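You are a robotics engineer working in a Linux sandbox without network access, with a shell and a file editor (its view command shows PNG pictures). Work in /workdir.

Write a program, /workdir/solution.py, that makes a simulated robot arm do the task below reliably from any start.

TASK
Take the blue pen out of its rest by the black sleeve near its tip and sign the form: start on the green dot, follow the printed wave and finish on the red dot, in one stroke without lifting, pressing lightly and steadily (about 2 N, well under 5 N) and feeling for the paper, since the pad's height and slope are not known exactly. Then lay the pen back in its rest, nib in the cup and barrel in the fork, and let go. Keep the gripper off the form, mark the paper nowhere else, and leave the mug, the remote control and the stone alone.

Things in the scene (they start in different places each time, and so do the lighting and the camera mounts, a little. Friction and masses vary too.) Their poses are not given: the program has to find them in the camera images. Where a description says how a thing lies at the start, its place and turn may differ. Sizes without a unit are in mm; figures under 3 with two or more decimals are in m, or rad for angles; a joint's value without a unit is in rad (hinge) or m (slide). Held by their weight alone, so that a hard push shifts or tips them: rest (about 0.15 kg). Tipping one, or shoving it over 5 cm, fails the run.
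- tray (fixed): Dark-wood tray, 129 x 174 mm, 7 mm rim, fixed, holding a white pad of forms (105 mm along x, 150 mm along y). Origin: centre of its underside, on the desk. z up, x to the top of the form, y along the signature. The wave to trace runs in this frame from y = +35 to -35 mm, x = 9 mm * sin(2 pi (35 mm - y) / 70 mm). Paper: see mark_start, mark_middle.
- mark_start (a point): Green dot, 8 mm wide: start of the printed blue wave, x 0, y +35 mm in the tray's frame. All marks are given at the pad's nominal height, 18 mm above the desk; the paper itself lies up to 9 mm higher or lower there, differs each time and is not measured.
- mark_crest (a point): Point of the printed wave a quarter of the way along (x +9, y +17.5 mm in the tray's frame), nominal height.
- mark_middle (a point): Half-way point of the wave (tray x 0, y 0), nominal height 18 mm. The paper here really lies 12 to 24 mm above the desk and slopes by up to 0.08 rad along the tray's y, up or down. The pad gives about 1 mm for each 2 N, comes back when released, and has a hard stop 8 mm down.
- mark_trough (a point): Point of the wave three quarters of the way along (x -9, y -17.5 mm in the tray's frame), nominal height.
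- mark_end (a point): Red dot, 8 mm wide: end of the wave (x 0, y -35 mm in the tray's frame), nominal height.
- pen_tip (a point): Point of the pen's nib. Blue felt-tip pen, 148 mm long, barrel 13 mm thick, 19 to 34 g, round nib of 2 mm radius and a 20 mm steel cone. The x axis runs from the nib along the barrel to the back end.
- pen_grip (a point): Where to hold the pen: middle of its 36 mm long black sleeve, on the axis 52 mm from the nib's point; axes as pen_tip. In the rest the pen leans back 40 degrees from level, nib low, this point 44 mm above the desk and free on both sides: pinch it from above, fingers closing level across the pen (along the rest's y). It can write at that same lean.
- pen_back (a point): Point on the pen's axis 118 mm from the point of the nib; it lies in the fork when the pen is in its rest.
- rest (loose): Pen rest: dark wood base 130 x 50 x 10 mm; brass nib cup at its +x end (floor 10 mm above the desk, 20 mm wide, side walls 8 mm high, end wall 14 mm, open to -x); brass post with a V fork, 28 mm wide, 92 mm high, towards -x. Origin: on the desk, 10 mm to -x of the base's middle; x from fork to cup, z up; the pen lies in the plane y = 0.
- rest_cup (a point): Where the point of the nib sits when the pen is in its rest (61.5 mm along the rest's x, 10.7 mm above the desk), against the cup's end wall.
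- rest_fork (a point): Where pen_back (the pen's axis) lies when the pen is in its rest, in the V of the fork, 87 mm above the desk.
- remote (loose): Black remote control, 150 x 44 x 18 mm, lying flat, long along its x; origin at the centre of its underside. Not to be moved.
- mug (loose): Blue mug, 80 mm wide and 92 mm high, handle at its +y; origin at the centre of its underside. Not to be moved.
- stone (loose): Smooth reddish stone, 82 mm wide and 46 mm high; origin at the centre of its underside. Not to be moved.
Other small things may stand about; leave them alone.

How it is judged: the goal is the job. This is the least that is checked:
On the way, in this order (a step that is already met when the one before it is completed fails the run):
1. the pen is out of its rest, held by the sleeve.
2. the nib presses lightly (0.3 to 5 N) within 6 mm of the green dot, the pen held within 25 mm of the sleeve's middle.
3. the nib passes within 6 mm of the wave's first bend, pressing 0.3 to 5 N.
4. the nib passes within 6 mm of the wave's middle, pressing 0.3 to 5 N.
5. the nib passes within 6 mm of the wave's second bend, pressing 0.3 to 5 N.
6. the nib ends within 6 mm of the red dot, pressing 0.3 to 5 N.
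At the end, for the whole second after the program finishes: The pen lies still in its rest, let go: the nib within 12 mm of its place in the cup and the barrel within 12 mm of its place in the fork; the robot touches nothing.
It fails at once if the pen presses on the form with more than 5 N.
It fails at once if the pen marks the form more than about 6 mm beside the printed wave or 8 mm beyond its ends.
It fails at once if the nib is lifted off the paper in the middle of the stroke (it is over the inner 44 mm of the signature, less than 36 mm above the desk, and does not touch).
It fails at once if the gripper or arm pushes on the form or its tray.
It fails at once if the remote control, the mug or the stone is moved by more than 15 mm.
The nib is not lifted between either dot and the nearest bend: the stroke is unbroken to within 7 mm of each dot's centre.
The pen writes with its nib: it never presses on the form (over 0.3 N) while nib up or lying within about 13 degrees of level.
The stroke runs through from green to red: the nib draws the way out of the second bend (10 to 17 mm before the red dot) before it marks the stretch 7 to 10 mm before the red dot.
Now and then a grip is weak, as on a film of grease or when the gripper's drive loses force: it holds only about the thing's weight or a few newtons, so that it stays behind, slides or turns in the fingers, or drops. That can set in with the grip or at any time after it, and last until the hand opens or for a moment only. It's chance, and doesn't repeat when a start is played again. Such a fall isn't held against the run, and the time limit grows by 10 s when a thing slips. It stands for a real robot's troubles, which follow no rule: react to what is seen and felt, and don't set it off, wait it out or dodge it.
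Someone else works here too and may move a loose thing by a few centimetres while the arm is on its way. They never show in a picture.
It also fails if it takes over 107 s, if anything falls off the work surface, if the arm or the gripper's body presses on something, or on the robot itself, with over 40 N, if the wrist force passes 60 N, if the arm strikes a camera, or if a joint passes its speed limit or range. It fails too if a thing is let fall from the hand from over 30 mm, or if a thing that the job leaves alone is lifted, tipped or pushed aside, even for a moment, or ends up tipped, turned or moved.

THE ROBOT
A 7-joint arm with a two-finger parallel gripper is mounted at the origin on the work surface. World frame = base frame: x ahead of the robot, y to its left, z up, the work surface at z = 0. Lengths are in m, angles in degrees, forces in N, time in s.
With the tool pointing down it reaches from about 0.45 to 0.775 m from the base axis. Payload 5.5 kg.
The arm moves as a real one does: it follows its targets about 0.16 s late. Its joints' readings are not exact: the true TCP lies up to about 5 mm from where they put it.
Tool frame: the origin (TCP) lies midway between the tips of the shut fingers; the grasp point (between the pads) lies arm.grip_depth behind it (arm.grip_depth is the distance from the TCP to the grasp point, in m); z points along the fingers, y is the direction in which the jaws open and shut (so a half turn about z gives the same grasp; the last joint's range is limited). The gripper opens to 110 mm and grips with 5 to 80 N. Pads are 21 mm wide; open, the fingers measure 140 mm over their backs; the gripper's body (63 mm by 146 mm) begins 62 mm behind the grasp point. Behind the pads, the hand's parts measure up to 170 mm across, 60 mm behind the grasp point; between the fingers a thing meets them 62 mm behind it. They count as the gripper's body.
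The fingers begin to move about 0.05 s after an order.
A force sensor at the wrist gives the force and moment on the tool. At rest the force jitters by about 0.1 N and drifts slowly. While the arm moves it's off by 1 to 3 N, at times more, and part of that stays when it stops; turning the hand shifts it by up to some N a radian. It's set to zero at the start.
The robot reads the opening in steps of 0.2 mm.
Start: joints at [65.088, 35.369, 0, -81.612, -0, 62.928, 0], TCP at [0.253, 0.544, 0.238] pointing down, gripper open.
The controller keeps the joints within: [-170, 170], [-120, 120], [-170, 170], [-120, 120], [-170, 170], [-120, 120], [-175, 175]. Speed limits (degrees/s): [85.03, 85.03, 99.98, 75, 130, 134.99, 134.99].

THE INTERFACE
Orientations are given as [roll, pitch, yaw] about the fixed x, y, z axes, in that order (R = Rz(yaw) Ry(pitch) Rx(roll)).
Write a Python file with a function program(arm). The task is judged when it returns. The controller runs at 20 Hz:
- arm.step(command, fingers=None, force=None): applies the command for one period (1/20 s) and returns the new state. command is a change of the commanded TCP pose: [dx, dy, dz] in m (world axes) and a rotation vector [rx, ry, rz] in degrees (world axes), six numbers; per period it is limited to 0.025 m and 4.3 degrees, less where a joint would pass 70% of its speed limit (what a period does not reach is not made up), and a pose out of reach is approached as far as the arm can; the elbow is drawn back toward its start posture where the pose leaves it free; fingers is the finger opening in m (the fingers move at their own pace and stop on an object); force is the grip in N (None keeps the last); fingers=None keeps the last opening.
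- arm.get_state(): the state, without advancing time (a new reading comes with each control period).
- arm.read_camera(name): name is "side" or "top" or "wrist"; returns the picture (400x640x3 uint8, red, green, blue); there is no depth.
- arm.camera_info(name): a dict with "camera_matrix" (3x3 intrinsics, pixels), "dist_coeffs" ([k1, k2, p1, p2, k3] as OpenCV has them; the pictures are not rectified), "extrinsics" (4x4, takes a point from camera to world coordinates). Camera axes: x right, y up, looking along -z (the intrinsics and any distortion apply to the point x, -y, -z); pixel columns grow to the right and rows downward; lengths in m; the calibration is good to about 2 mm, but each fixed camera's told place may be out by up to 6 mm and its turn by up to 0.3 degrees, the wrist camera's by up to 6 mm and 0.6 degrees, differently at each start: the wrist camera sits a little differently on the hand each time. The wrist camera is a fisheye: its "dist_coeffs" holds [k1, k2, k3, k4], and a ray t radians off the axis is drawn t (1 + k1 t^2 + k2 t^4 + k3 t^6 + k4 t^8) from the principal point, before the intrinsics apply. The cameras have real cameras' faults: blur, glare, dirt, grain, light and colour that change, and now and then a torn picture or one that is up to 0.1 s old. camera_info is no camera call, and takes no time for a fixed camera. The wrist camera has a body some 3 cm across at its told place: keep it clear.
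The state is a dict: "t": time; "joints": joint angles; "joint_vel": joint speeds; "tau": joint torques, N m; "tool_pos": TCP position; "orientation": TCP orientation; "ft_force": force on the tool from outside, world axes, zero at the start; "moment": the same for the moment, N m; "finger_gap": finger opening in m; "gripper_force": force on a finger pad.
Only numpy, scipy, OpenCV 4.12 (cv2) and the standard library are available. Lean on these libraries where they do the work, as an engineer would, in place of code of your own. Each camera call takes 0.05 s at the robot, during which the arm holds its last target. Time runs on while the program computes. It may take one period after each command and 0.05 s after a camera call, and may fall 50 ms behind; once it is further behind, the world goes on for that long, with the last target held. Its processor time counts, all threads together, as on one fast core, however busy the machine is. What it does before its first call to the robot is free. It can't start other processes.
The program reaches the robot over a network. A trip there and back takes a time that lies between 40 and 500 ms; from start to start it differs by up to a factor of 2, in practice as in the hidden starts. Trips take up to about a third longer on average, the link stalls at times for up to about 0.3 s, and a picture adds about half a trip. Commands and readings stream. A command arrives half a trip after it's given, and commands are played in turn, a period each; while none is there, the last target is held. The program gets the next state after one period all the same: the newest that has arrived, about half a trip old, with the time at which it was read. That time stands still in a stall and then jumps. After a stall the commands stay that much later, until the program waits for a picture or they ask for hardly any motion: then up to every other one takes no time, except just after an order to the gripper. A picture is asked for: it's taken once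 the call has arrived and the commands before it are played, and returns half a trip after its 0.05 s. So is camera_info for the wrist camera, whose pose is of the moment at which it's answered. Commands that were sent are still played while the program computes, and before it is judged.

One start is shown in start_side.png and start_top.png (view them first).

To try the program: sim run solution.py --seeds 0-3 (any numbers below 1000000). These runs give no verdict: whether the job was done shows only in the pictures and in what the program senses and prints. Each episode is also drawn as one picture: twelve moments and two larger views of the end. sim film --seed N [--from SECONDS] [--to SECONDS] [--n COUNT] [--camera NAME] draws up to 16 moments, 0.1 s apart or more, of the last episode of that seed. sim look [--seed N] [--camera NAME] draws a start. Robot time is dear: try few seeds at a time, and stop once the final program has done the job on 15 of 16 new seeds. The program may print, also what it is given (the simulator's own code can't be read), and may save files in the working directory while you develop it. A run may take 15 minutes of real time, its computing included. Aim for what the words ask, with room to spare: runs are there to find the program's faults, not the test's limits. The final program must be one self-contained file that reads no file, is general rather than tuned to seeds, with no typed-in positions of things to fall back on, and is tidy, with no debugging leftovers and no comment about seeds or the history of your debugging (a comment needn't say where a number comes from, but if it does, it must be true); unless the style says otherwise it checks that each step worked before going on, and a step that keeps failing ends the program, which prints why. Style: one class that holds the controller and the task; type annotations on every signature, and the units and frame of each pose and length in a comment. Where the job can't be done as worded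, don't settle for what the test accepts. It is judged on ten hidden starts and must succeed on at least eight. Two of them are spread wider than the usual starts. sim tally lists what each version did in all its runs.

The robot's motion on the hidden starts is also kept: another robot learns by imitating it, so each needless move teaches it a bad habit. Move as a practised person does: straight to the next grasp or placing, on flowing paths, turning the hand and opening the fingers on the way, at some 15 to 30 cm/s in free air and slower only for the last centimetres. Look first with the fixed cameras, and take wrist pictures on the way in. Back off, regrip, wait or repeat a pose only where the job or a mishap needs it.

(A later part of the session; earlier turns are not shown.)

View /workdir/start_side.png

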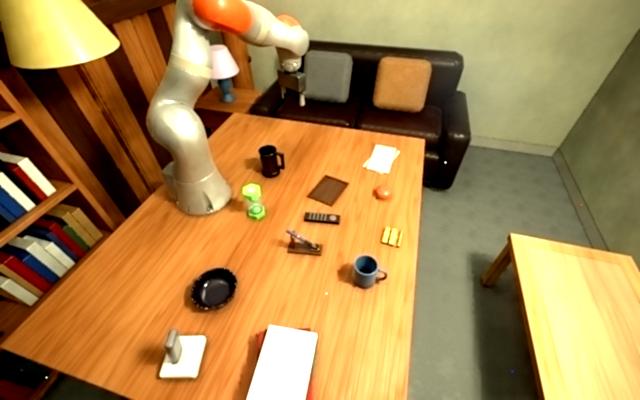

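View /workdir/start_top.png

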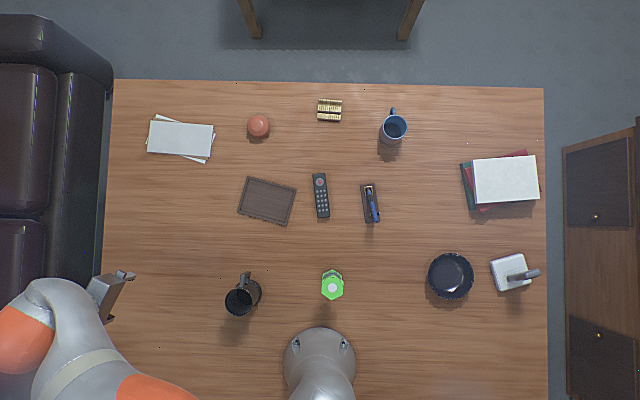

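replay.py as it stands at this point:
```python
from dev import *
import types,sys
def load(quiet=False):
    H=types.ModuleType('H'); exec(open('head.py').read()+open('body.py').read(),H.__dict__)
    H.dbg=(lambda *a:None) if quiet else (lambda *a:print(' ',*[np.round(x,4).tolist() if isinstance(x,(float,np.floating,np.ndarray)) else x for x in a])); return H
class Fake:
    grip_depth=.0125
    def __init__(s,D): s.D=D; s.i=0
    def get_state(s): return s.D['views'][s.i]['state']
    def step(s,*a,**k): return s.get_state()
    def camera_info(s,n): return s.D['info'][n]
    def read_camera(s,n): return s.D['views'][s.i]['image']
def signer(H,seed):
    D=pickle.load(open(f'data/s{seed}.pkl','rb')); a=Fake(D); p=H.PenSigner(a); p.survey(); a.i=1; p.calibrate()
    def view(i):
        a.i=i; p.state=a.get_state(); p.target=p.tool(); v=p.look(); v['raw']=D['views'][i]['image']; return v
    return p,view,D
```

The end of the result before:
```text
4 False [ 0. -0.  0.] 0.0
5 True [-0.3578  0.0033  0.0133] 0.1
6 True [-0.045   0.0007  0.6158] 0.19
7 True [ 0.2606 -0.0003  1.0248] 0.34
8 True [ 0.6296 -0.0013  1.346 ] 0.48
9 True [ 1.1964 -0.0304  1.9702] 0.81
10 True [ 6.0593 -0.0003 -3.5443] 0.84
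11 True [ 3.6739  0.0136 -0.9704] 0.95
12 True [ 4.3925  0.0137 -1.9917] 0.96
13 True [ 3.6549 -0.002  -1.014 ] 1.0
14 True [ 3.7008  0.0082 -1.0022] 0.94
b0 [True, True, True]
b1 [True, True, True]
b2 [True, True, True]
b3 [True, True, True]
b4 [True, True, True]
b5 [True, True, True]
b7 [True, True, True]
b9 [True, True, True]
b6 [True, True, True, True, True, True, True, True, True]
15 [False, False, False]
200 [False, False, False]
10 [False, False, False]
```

```bash
cd /workdir; python3 - <<'E' | grep -v 'weak\|has moved'
from replay import *
H=load(1)
for s,idx in [(x,[4,5,-2]) for x in 'b0 b1 b2 b3 b4 b5 b7 b9'.split()]+[('b6',[4,5,6,7,8,11,12,13,-2])]:
    p,view,D=signer(H,s);o=[]
    for i in idx:
        p.held=None;view(i); p.held=p.usual_hold@H.frame(H.PINCH); p.slipped=False; p.check_grip(p.state['tool_pos'][2]<.09); o.append(p.slipped)
    print(s,o)
E
cat head.py body.py > solution.py; awk 'length>120' solution.py; grep -n -i 'dbg\|seed\|open(' solution.py; sim run solution.py --seeds 300-305 | grep -v drawn
```

```text
b0 [False, False, False]
b1 [False, False, False]
b2 [False, False, False]
b3 [False, False, False]
b4 [False, False, False]
b5 [False, False, False]
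b7 [False, False, False]
b9 [False, False, False]
b6 [False, False, False, True, False, False, False, False, False]
seed 300: ran (34.27 s, 0.11 s of it while the program computed)
  peaks (forces smoothed over 0.04 s; joint_speed as a share of its limit): {'wrist_N': 2.67, 'joint_speed': 0.4}
  printed:
    Signed, pressing 2.0 N on average (1.4 to 2.5 N).
    The pen is back in its rest.
seed 301: ran (34.85 s, 0.17 s of it while the program computed)
  peaks (forces smoothed over 0.04 s; joint_speed as a share of its limit): {'wrist_N': 2.76, 'joint_speed': 0.37}
  printed:
    Signed, pressing 2.0 N on average (1.4 to 2.5 N).
    The pen is back in its rest.
seed 302: ran (34.11 s, 0.13 s of it while the program computed)
  peaks (forces smoothed over 0.04 s; joint_speed as a share of its limit): {'wrist_N': 2.7, 'joint_speed': 0.33}
  printed:
    Signed, pressing 2.0 N on average (1.5 to 2.6 N).
    The pen is back in its rest.
seed 303: ran (49.62 s, 0.37 s of it while the program computed)
  peaks (forces smoothed over 0.04 s; joint_speed as a share of its limit): {'wrist_N': 9.4, 'joint_speed': 0.31}
  printed:
    The grip has gone weak.
    Signed, pressing 2.0 N on average (1.2 to 2.8 N).
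    The pen has moved in the fingers.
    The pen is back in its rest.
seed 304: ran (37.71 s, 0.16 s of it while the program computed)
  peaks (forces smoothed over 0.04 s; joint_speed as a share of its limit): {'wrist_N': 3.63, 'joint_speed': 0.29}
  printed:
    Signed, pressing 2.0 N on average (1.3 to 2.6 N).
    The pen is back in its rest.
seed 305: ran (34.33 s, 0.42 s of it while the program computed)
  peaks (forces smoothed over 0.04 s; joint_speed as a share of its limit): {'wrist_N': 2.7, 'joint_speed': 0.39}
  printed:
    Signed, pressing 2.0 N on average (1.3 to 2.5 N).
    The pen is back in its rest.
6 run
```

```bash
cd /workdir; cp $(sim film --seed 303 --from 5 --to 49.5 --n 16 --camera wrist | cut -d' ' -f2) z1.png; python3 -c "
import cv2;cv2.imwrite('z1.png',cv2.resize(cv2.imread('z1.png'),None,fx=1.6,fy=1.6,interpolation=cv2.INTER_CUBIC))"; sim run solution.py --seeds 306-310 | grep -v drawn; sim run solution.py --seeds 311-315 | grep -v drawn
```

View /workdir/z1.png

```text
seed 306: ran (8.12 s, 0.12 s of it while the program computed)
  peaks (forces smoothed over 0.04 s; joint_speed as a share of its limit): {'wrist_N': 3.78, 'joint_speed': 0.32}
  printed:
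    Stopped: there is no paper to write on where the wave should be.
seed 307: ran (66.7 s, 0.76 s of it while the program computed)
  peaks (forces smoothed over 0.04 s; joint_speed as a share of its limit): {'wrist_N': 3.77, 'joint_speed': 0.35}
  printed:
    The grip has gone weak.
    The pen has moved in the fingers.
    Signed, pressing 2.0 N on average (1.3 to 2.8 N).
    The pen is back in its rest.
seed 308: ran (36.43 s, 0.14 s of it while the program computed)
  peaks (forces smoothed over 0.04 s; joint_speed as a share of its limit): {'wrist_N': 2.69, 'joint_speed': 0.33}
  printed:
    Signed, pressing 2.0 N on average (1.3 to 2.6 N).
    The pen is back in its rest.
seed 309: ran (40.33 s, 0.15 s of it while the program computed)
  peaks (forces smoothed over 0.04 s; joint_speed as a share of its limit): {'wrist_N': 2.89, 'joint_speed': 0.34}
  printed:
    Signed, pressing 2.0 N on average (1.3 to 2.5 N).
    The pen is back in its rest.
seed 310: ran (6.37 s, 0.13 s of it while the program computed)
  peaks (forces smoothed over 0.04 s; joint_speed as a share of its limit): {'wrist_N': 2.47, 'joint_speed': 0.25}
  printed:
    Stopped: there is no paper to write on where the wave should be.
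5 run
seed 311: ran (6.12 s, 0.11 s of it while the program computed)
  peaks (forces smoothed over 0.04 s; joint_speed as a share of its limit): {'wrist_N': 2.54, 'joint_speed': 0.25}
  printed:
    Stopped: there is no paper to write on where the wave should be.
seed 312: ran (38.71 s, 0.15 s of it while the program computed)
  peaks (forces smoothed over 0.04 s; joint_speed as a share of its limit): {'wrist_N': 2.69, 'joint_speed': 0.37}
  printed:
    Signed, pressing 2.0 N on average (1.5 to 2.5 N).
    The pen is back in its rest.
seed 313: ran (35.57 s, 0.11 s of it while the program computed)
  peaks (forces smoothed over 0.04 s; joint_speed as a share of its limit): {'wrist_N': 2.78, 'joint_speed': 0.37}
  printed:
    Signed, pressing 2.0 N on average (1.4 to 2.6 N).
    The pen is back in its rest.
seed 314: ran (7.77 s, 0.13 s of it while the program computed)
  peaks (forces smoothed over 0.04 s; joint_speed as a share of its limit): {'wrist_N': 2.59, 'joint_speed': 0.33}
  printed:
    Stopped: there is no paper to write on where the wave should be.
seed 315: ran (35.41 s, 0.26 s of it while the program computed)
  peaks (forces smoothed over 0.04 s; joint_speed as a share of its limit): {'wrist_N': 2.68, 'joint_speed': 0.34}
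  printed:
    Signed, pressing 2.0 N on average (1.5 to 2.6 N).
    The pen is back in its rest.
5 run
```

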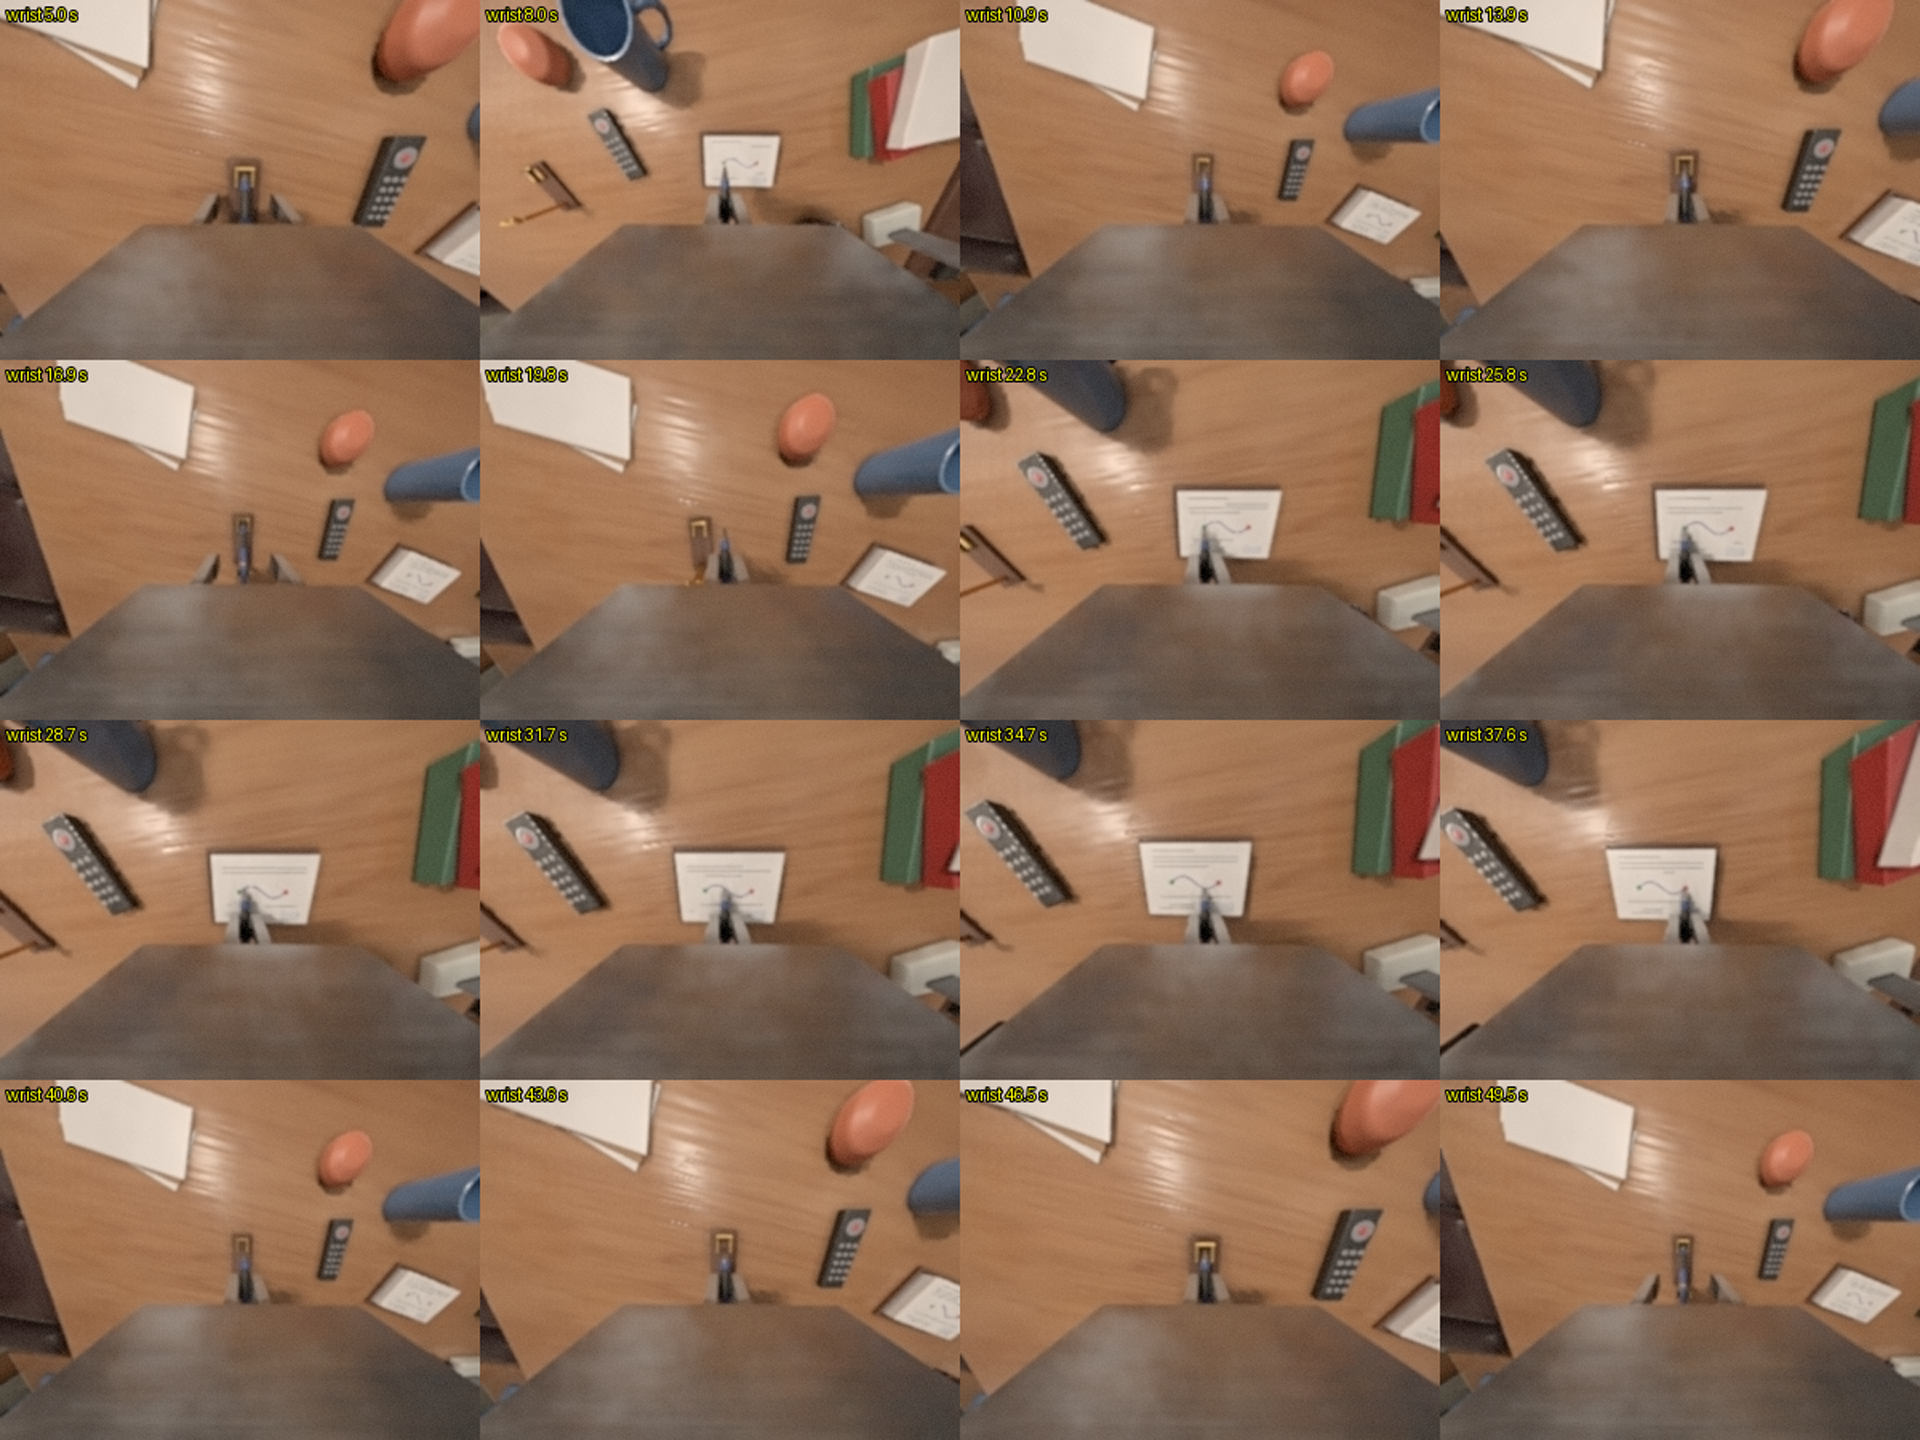

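```bash
cd /workdir; python3 - <<'E'
import cv2,glob,numpy as np,ast
I=[]
for s in range(300,316):
    i=cv2.imread(glob.glob(f'pics/film_*_{s}.png')[0])[675+130:675+310,180:420]; i=cv2.resize(i,None,fx=2,fy=2,interpolation=cv2.INTER_CUBIC); cv2.putText(i,str(s),(5,25),0,.8,(255,0,0),2); I.append(i)
cv2.imwrite('z.png',np.vstack([np.hstack(I[i:i+4]) for i in range(0,16,4)]))
t=ast.parse(open('solution.py').read())
print('unannotated',[f.name for f in ast.walk(t) if isinstance(f,ast.FunctionDef) and (f.returns is None or any(a.annotation is None and a.arg!='self' for a in f.args.args))],'classes',sum(isinstance(n,ast.ClassDef) for n in ast.walk(t)))
E
cp $(sim film --seed 307 --from 6 --to 64 --n 16 --camera wrist | cut -d' ' -f2) z1.png; python3 -c "
import cv2;cv2.imwrite('z1.png',cv2.resize(cv2.imread('z1.png'),None,fx=1.6,fy=1.6,interpolation=cv2.INTER_CUBIC))"; sim tally | tail -8
```

View /workdir/z.png

View /workdir/z1.png

```text
unannotated [] classes 1
version 19, trial.py: 1 runs, on seeds 114; peak wrist force 3 N, highest fall 1 mm, largest shift of a thing to be left alone 0 mm
version 20, trial.py: 1 runs, on seeds 114; peak wrist force 10 N, highest fall 0 mm, largest shift of a thing to be left alone 0 mm
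version 21, trial.py: 1 runs, on seeds 114; peak wrist force 10 N, highest fall 0 mm, largest shift of a thing to be left alone 0 mm
version 22, trial.py: 1 runs, on seeds 114; peak wrist force 3 N, highest fall 0 mm, largest shift of a thing to be left alone 0 mm
version 23, solution.py: 6 runs, on seeds 200-205; peak wrist force 4 N, highest fall 1 mm, largest shift of a thing to be left alone 0 mm
version 24, trial.py: 1 runs, on seeds 200; peak wrist force 10 N, highest fall 46 mm, largest shift of a thing to be left alone 0 mm
version 25, trial.py: 1 runs, on seeds 200; peak wrist force 4 N, highest fall 0 mm, largest shift of a thing to be left alone 0 mm
version 26, solution.py as it stands: 16 runs, on seeds 300-315; peak wrist force 9 N, highest fall 1 mm, largest shift of a thing to be left alone 0 mm
```

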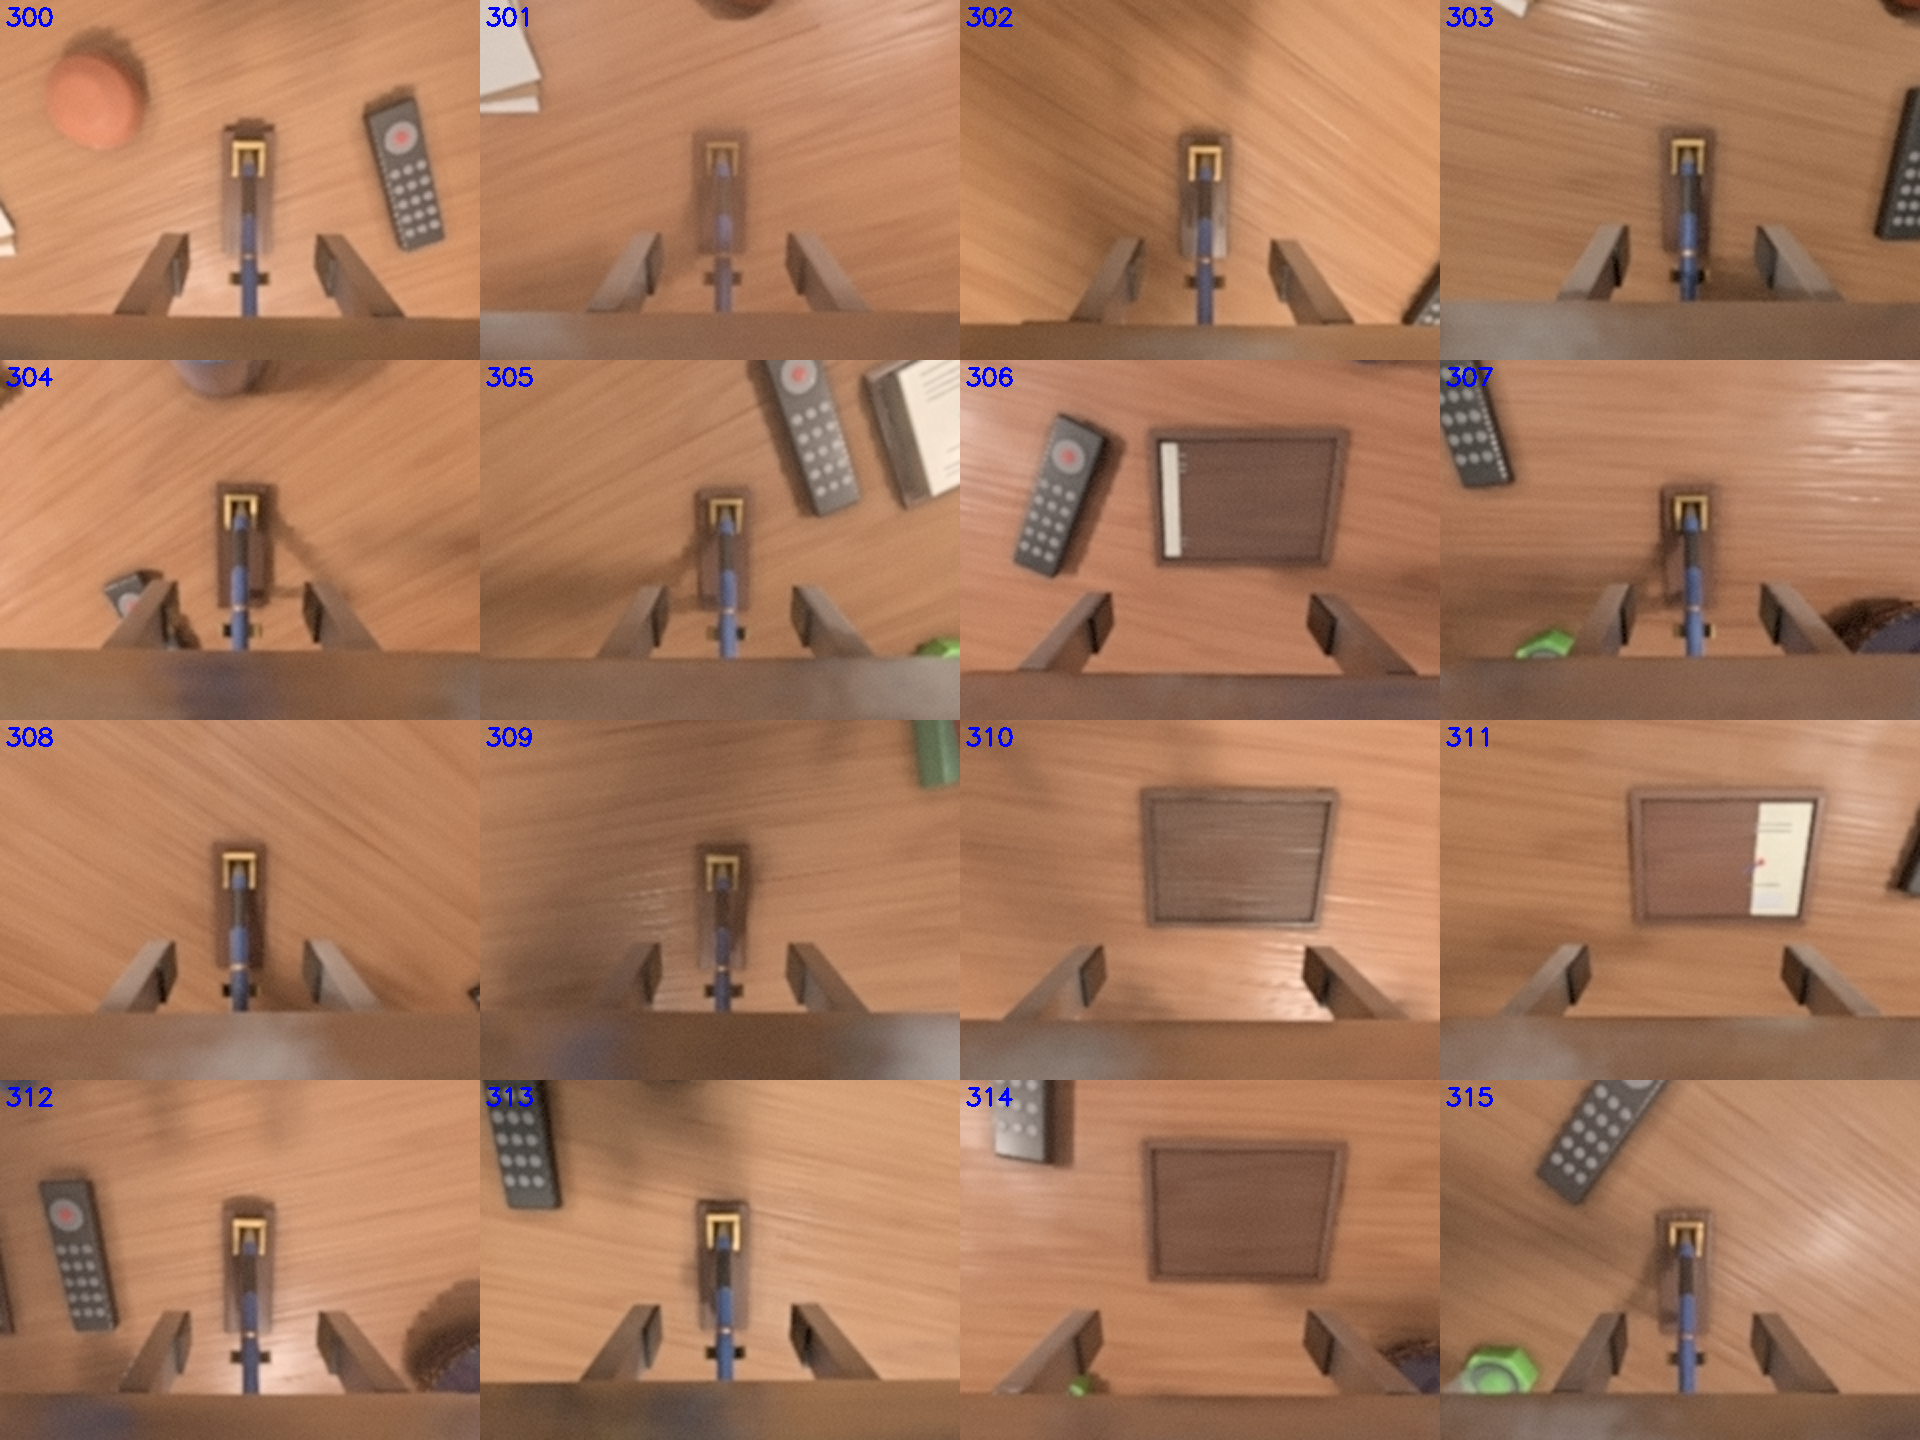

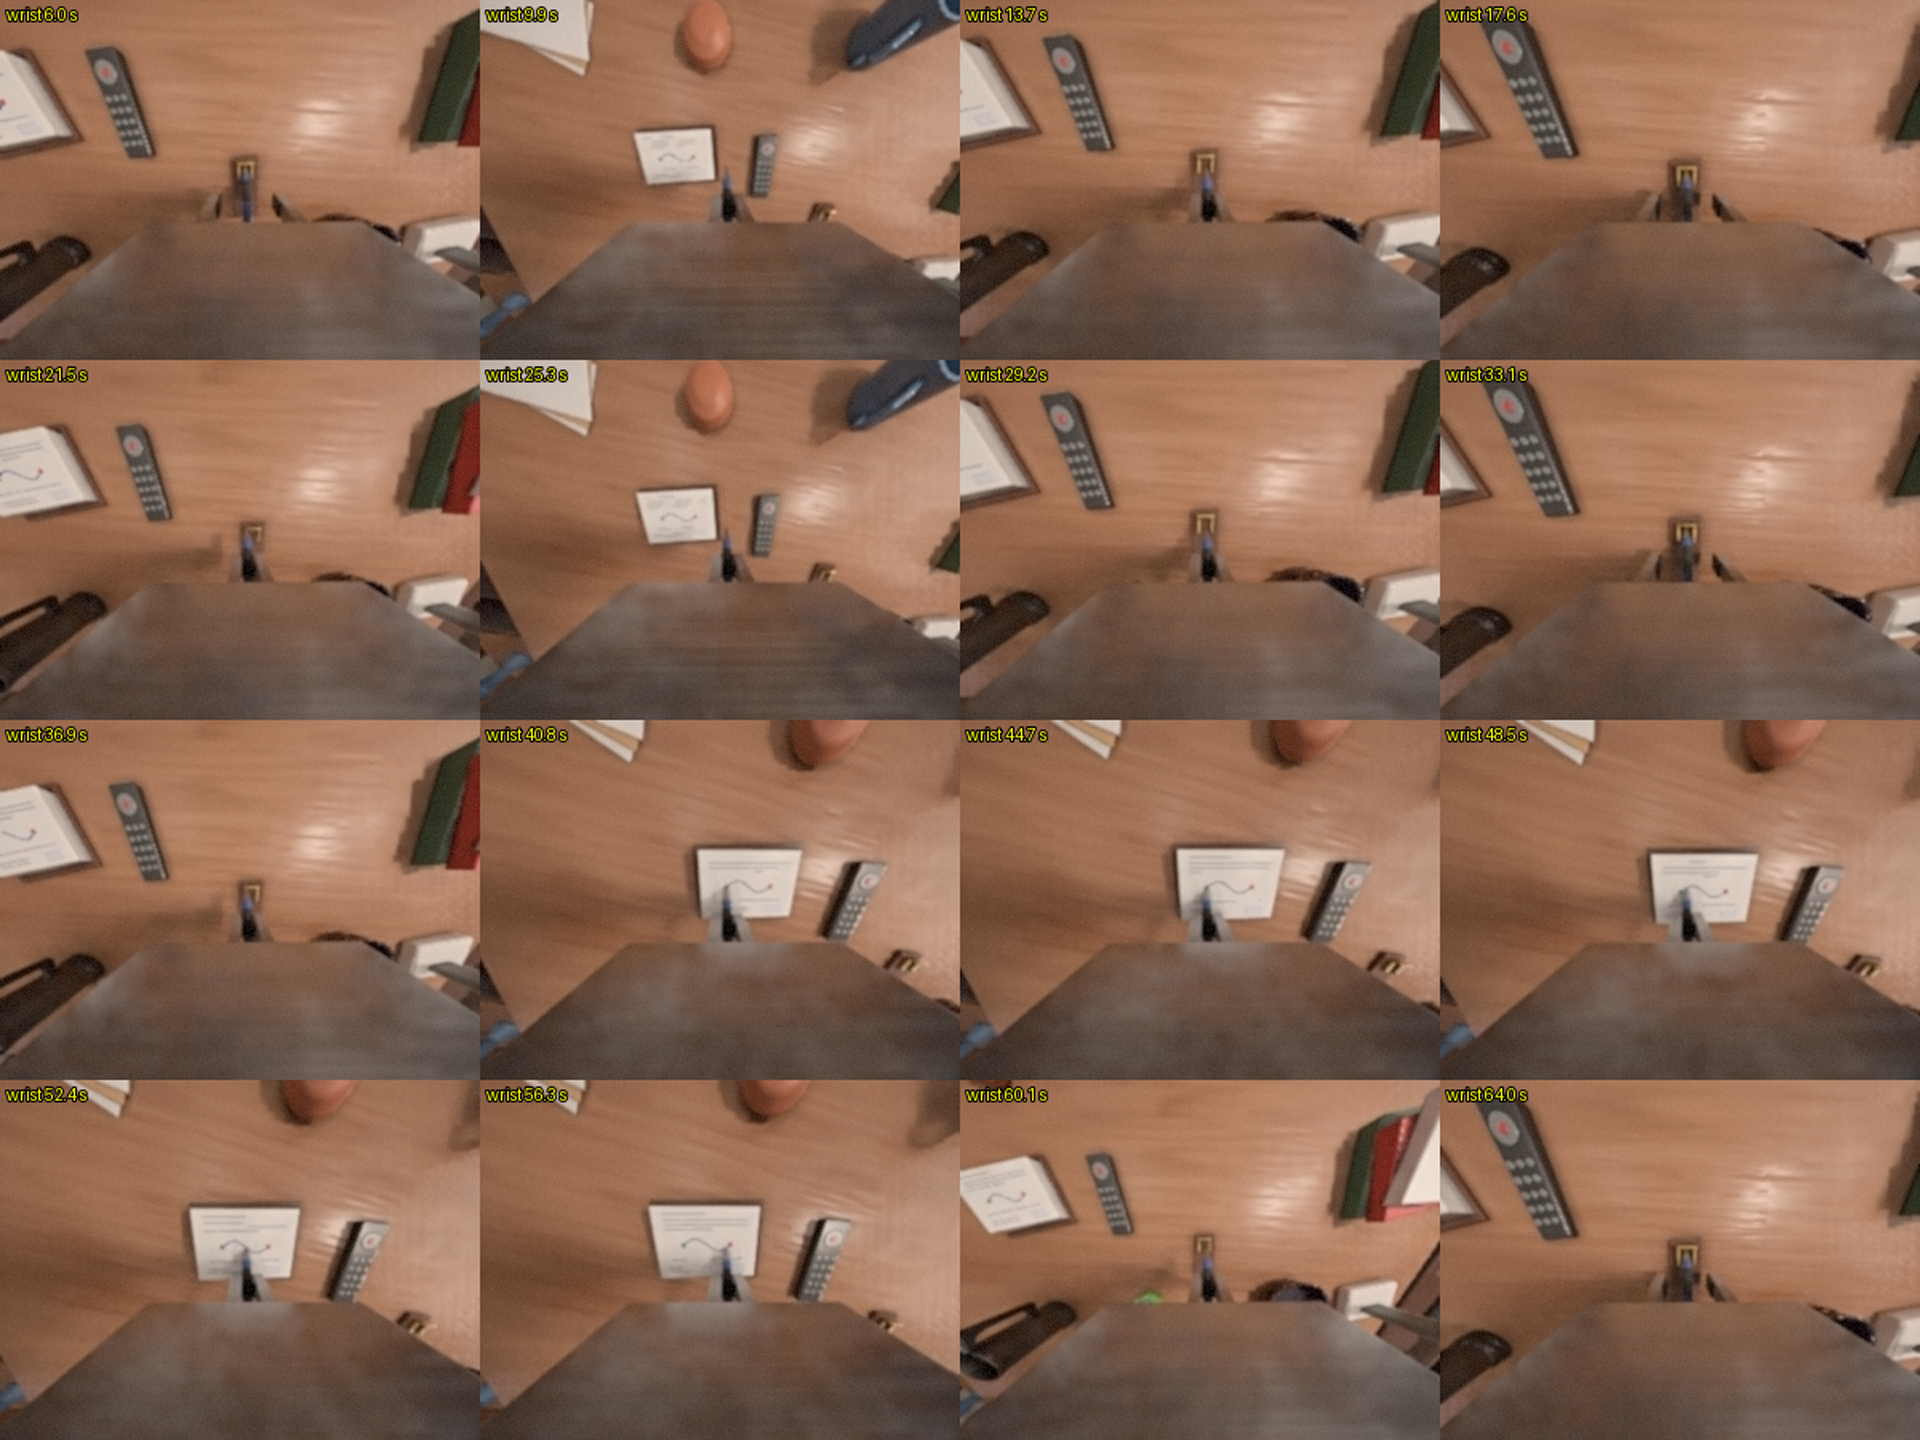

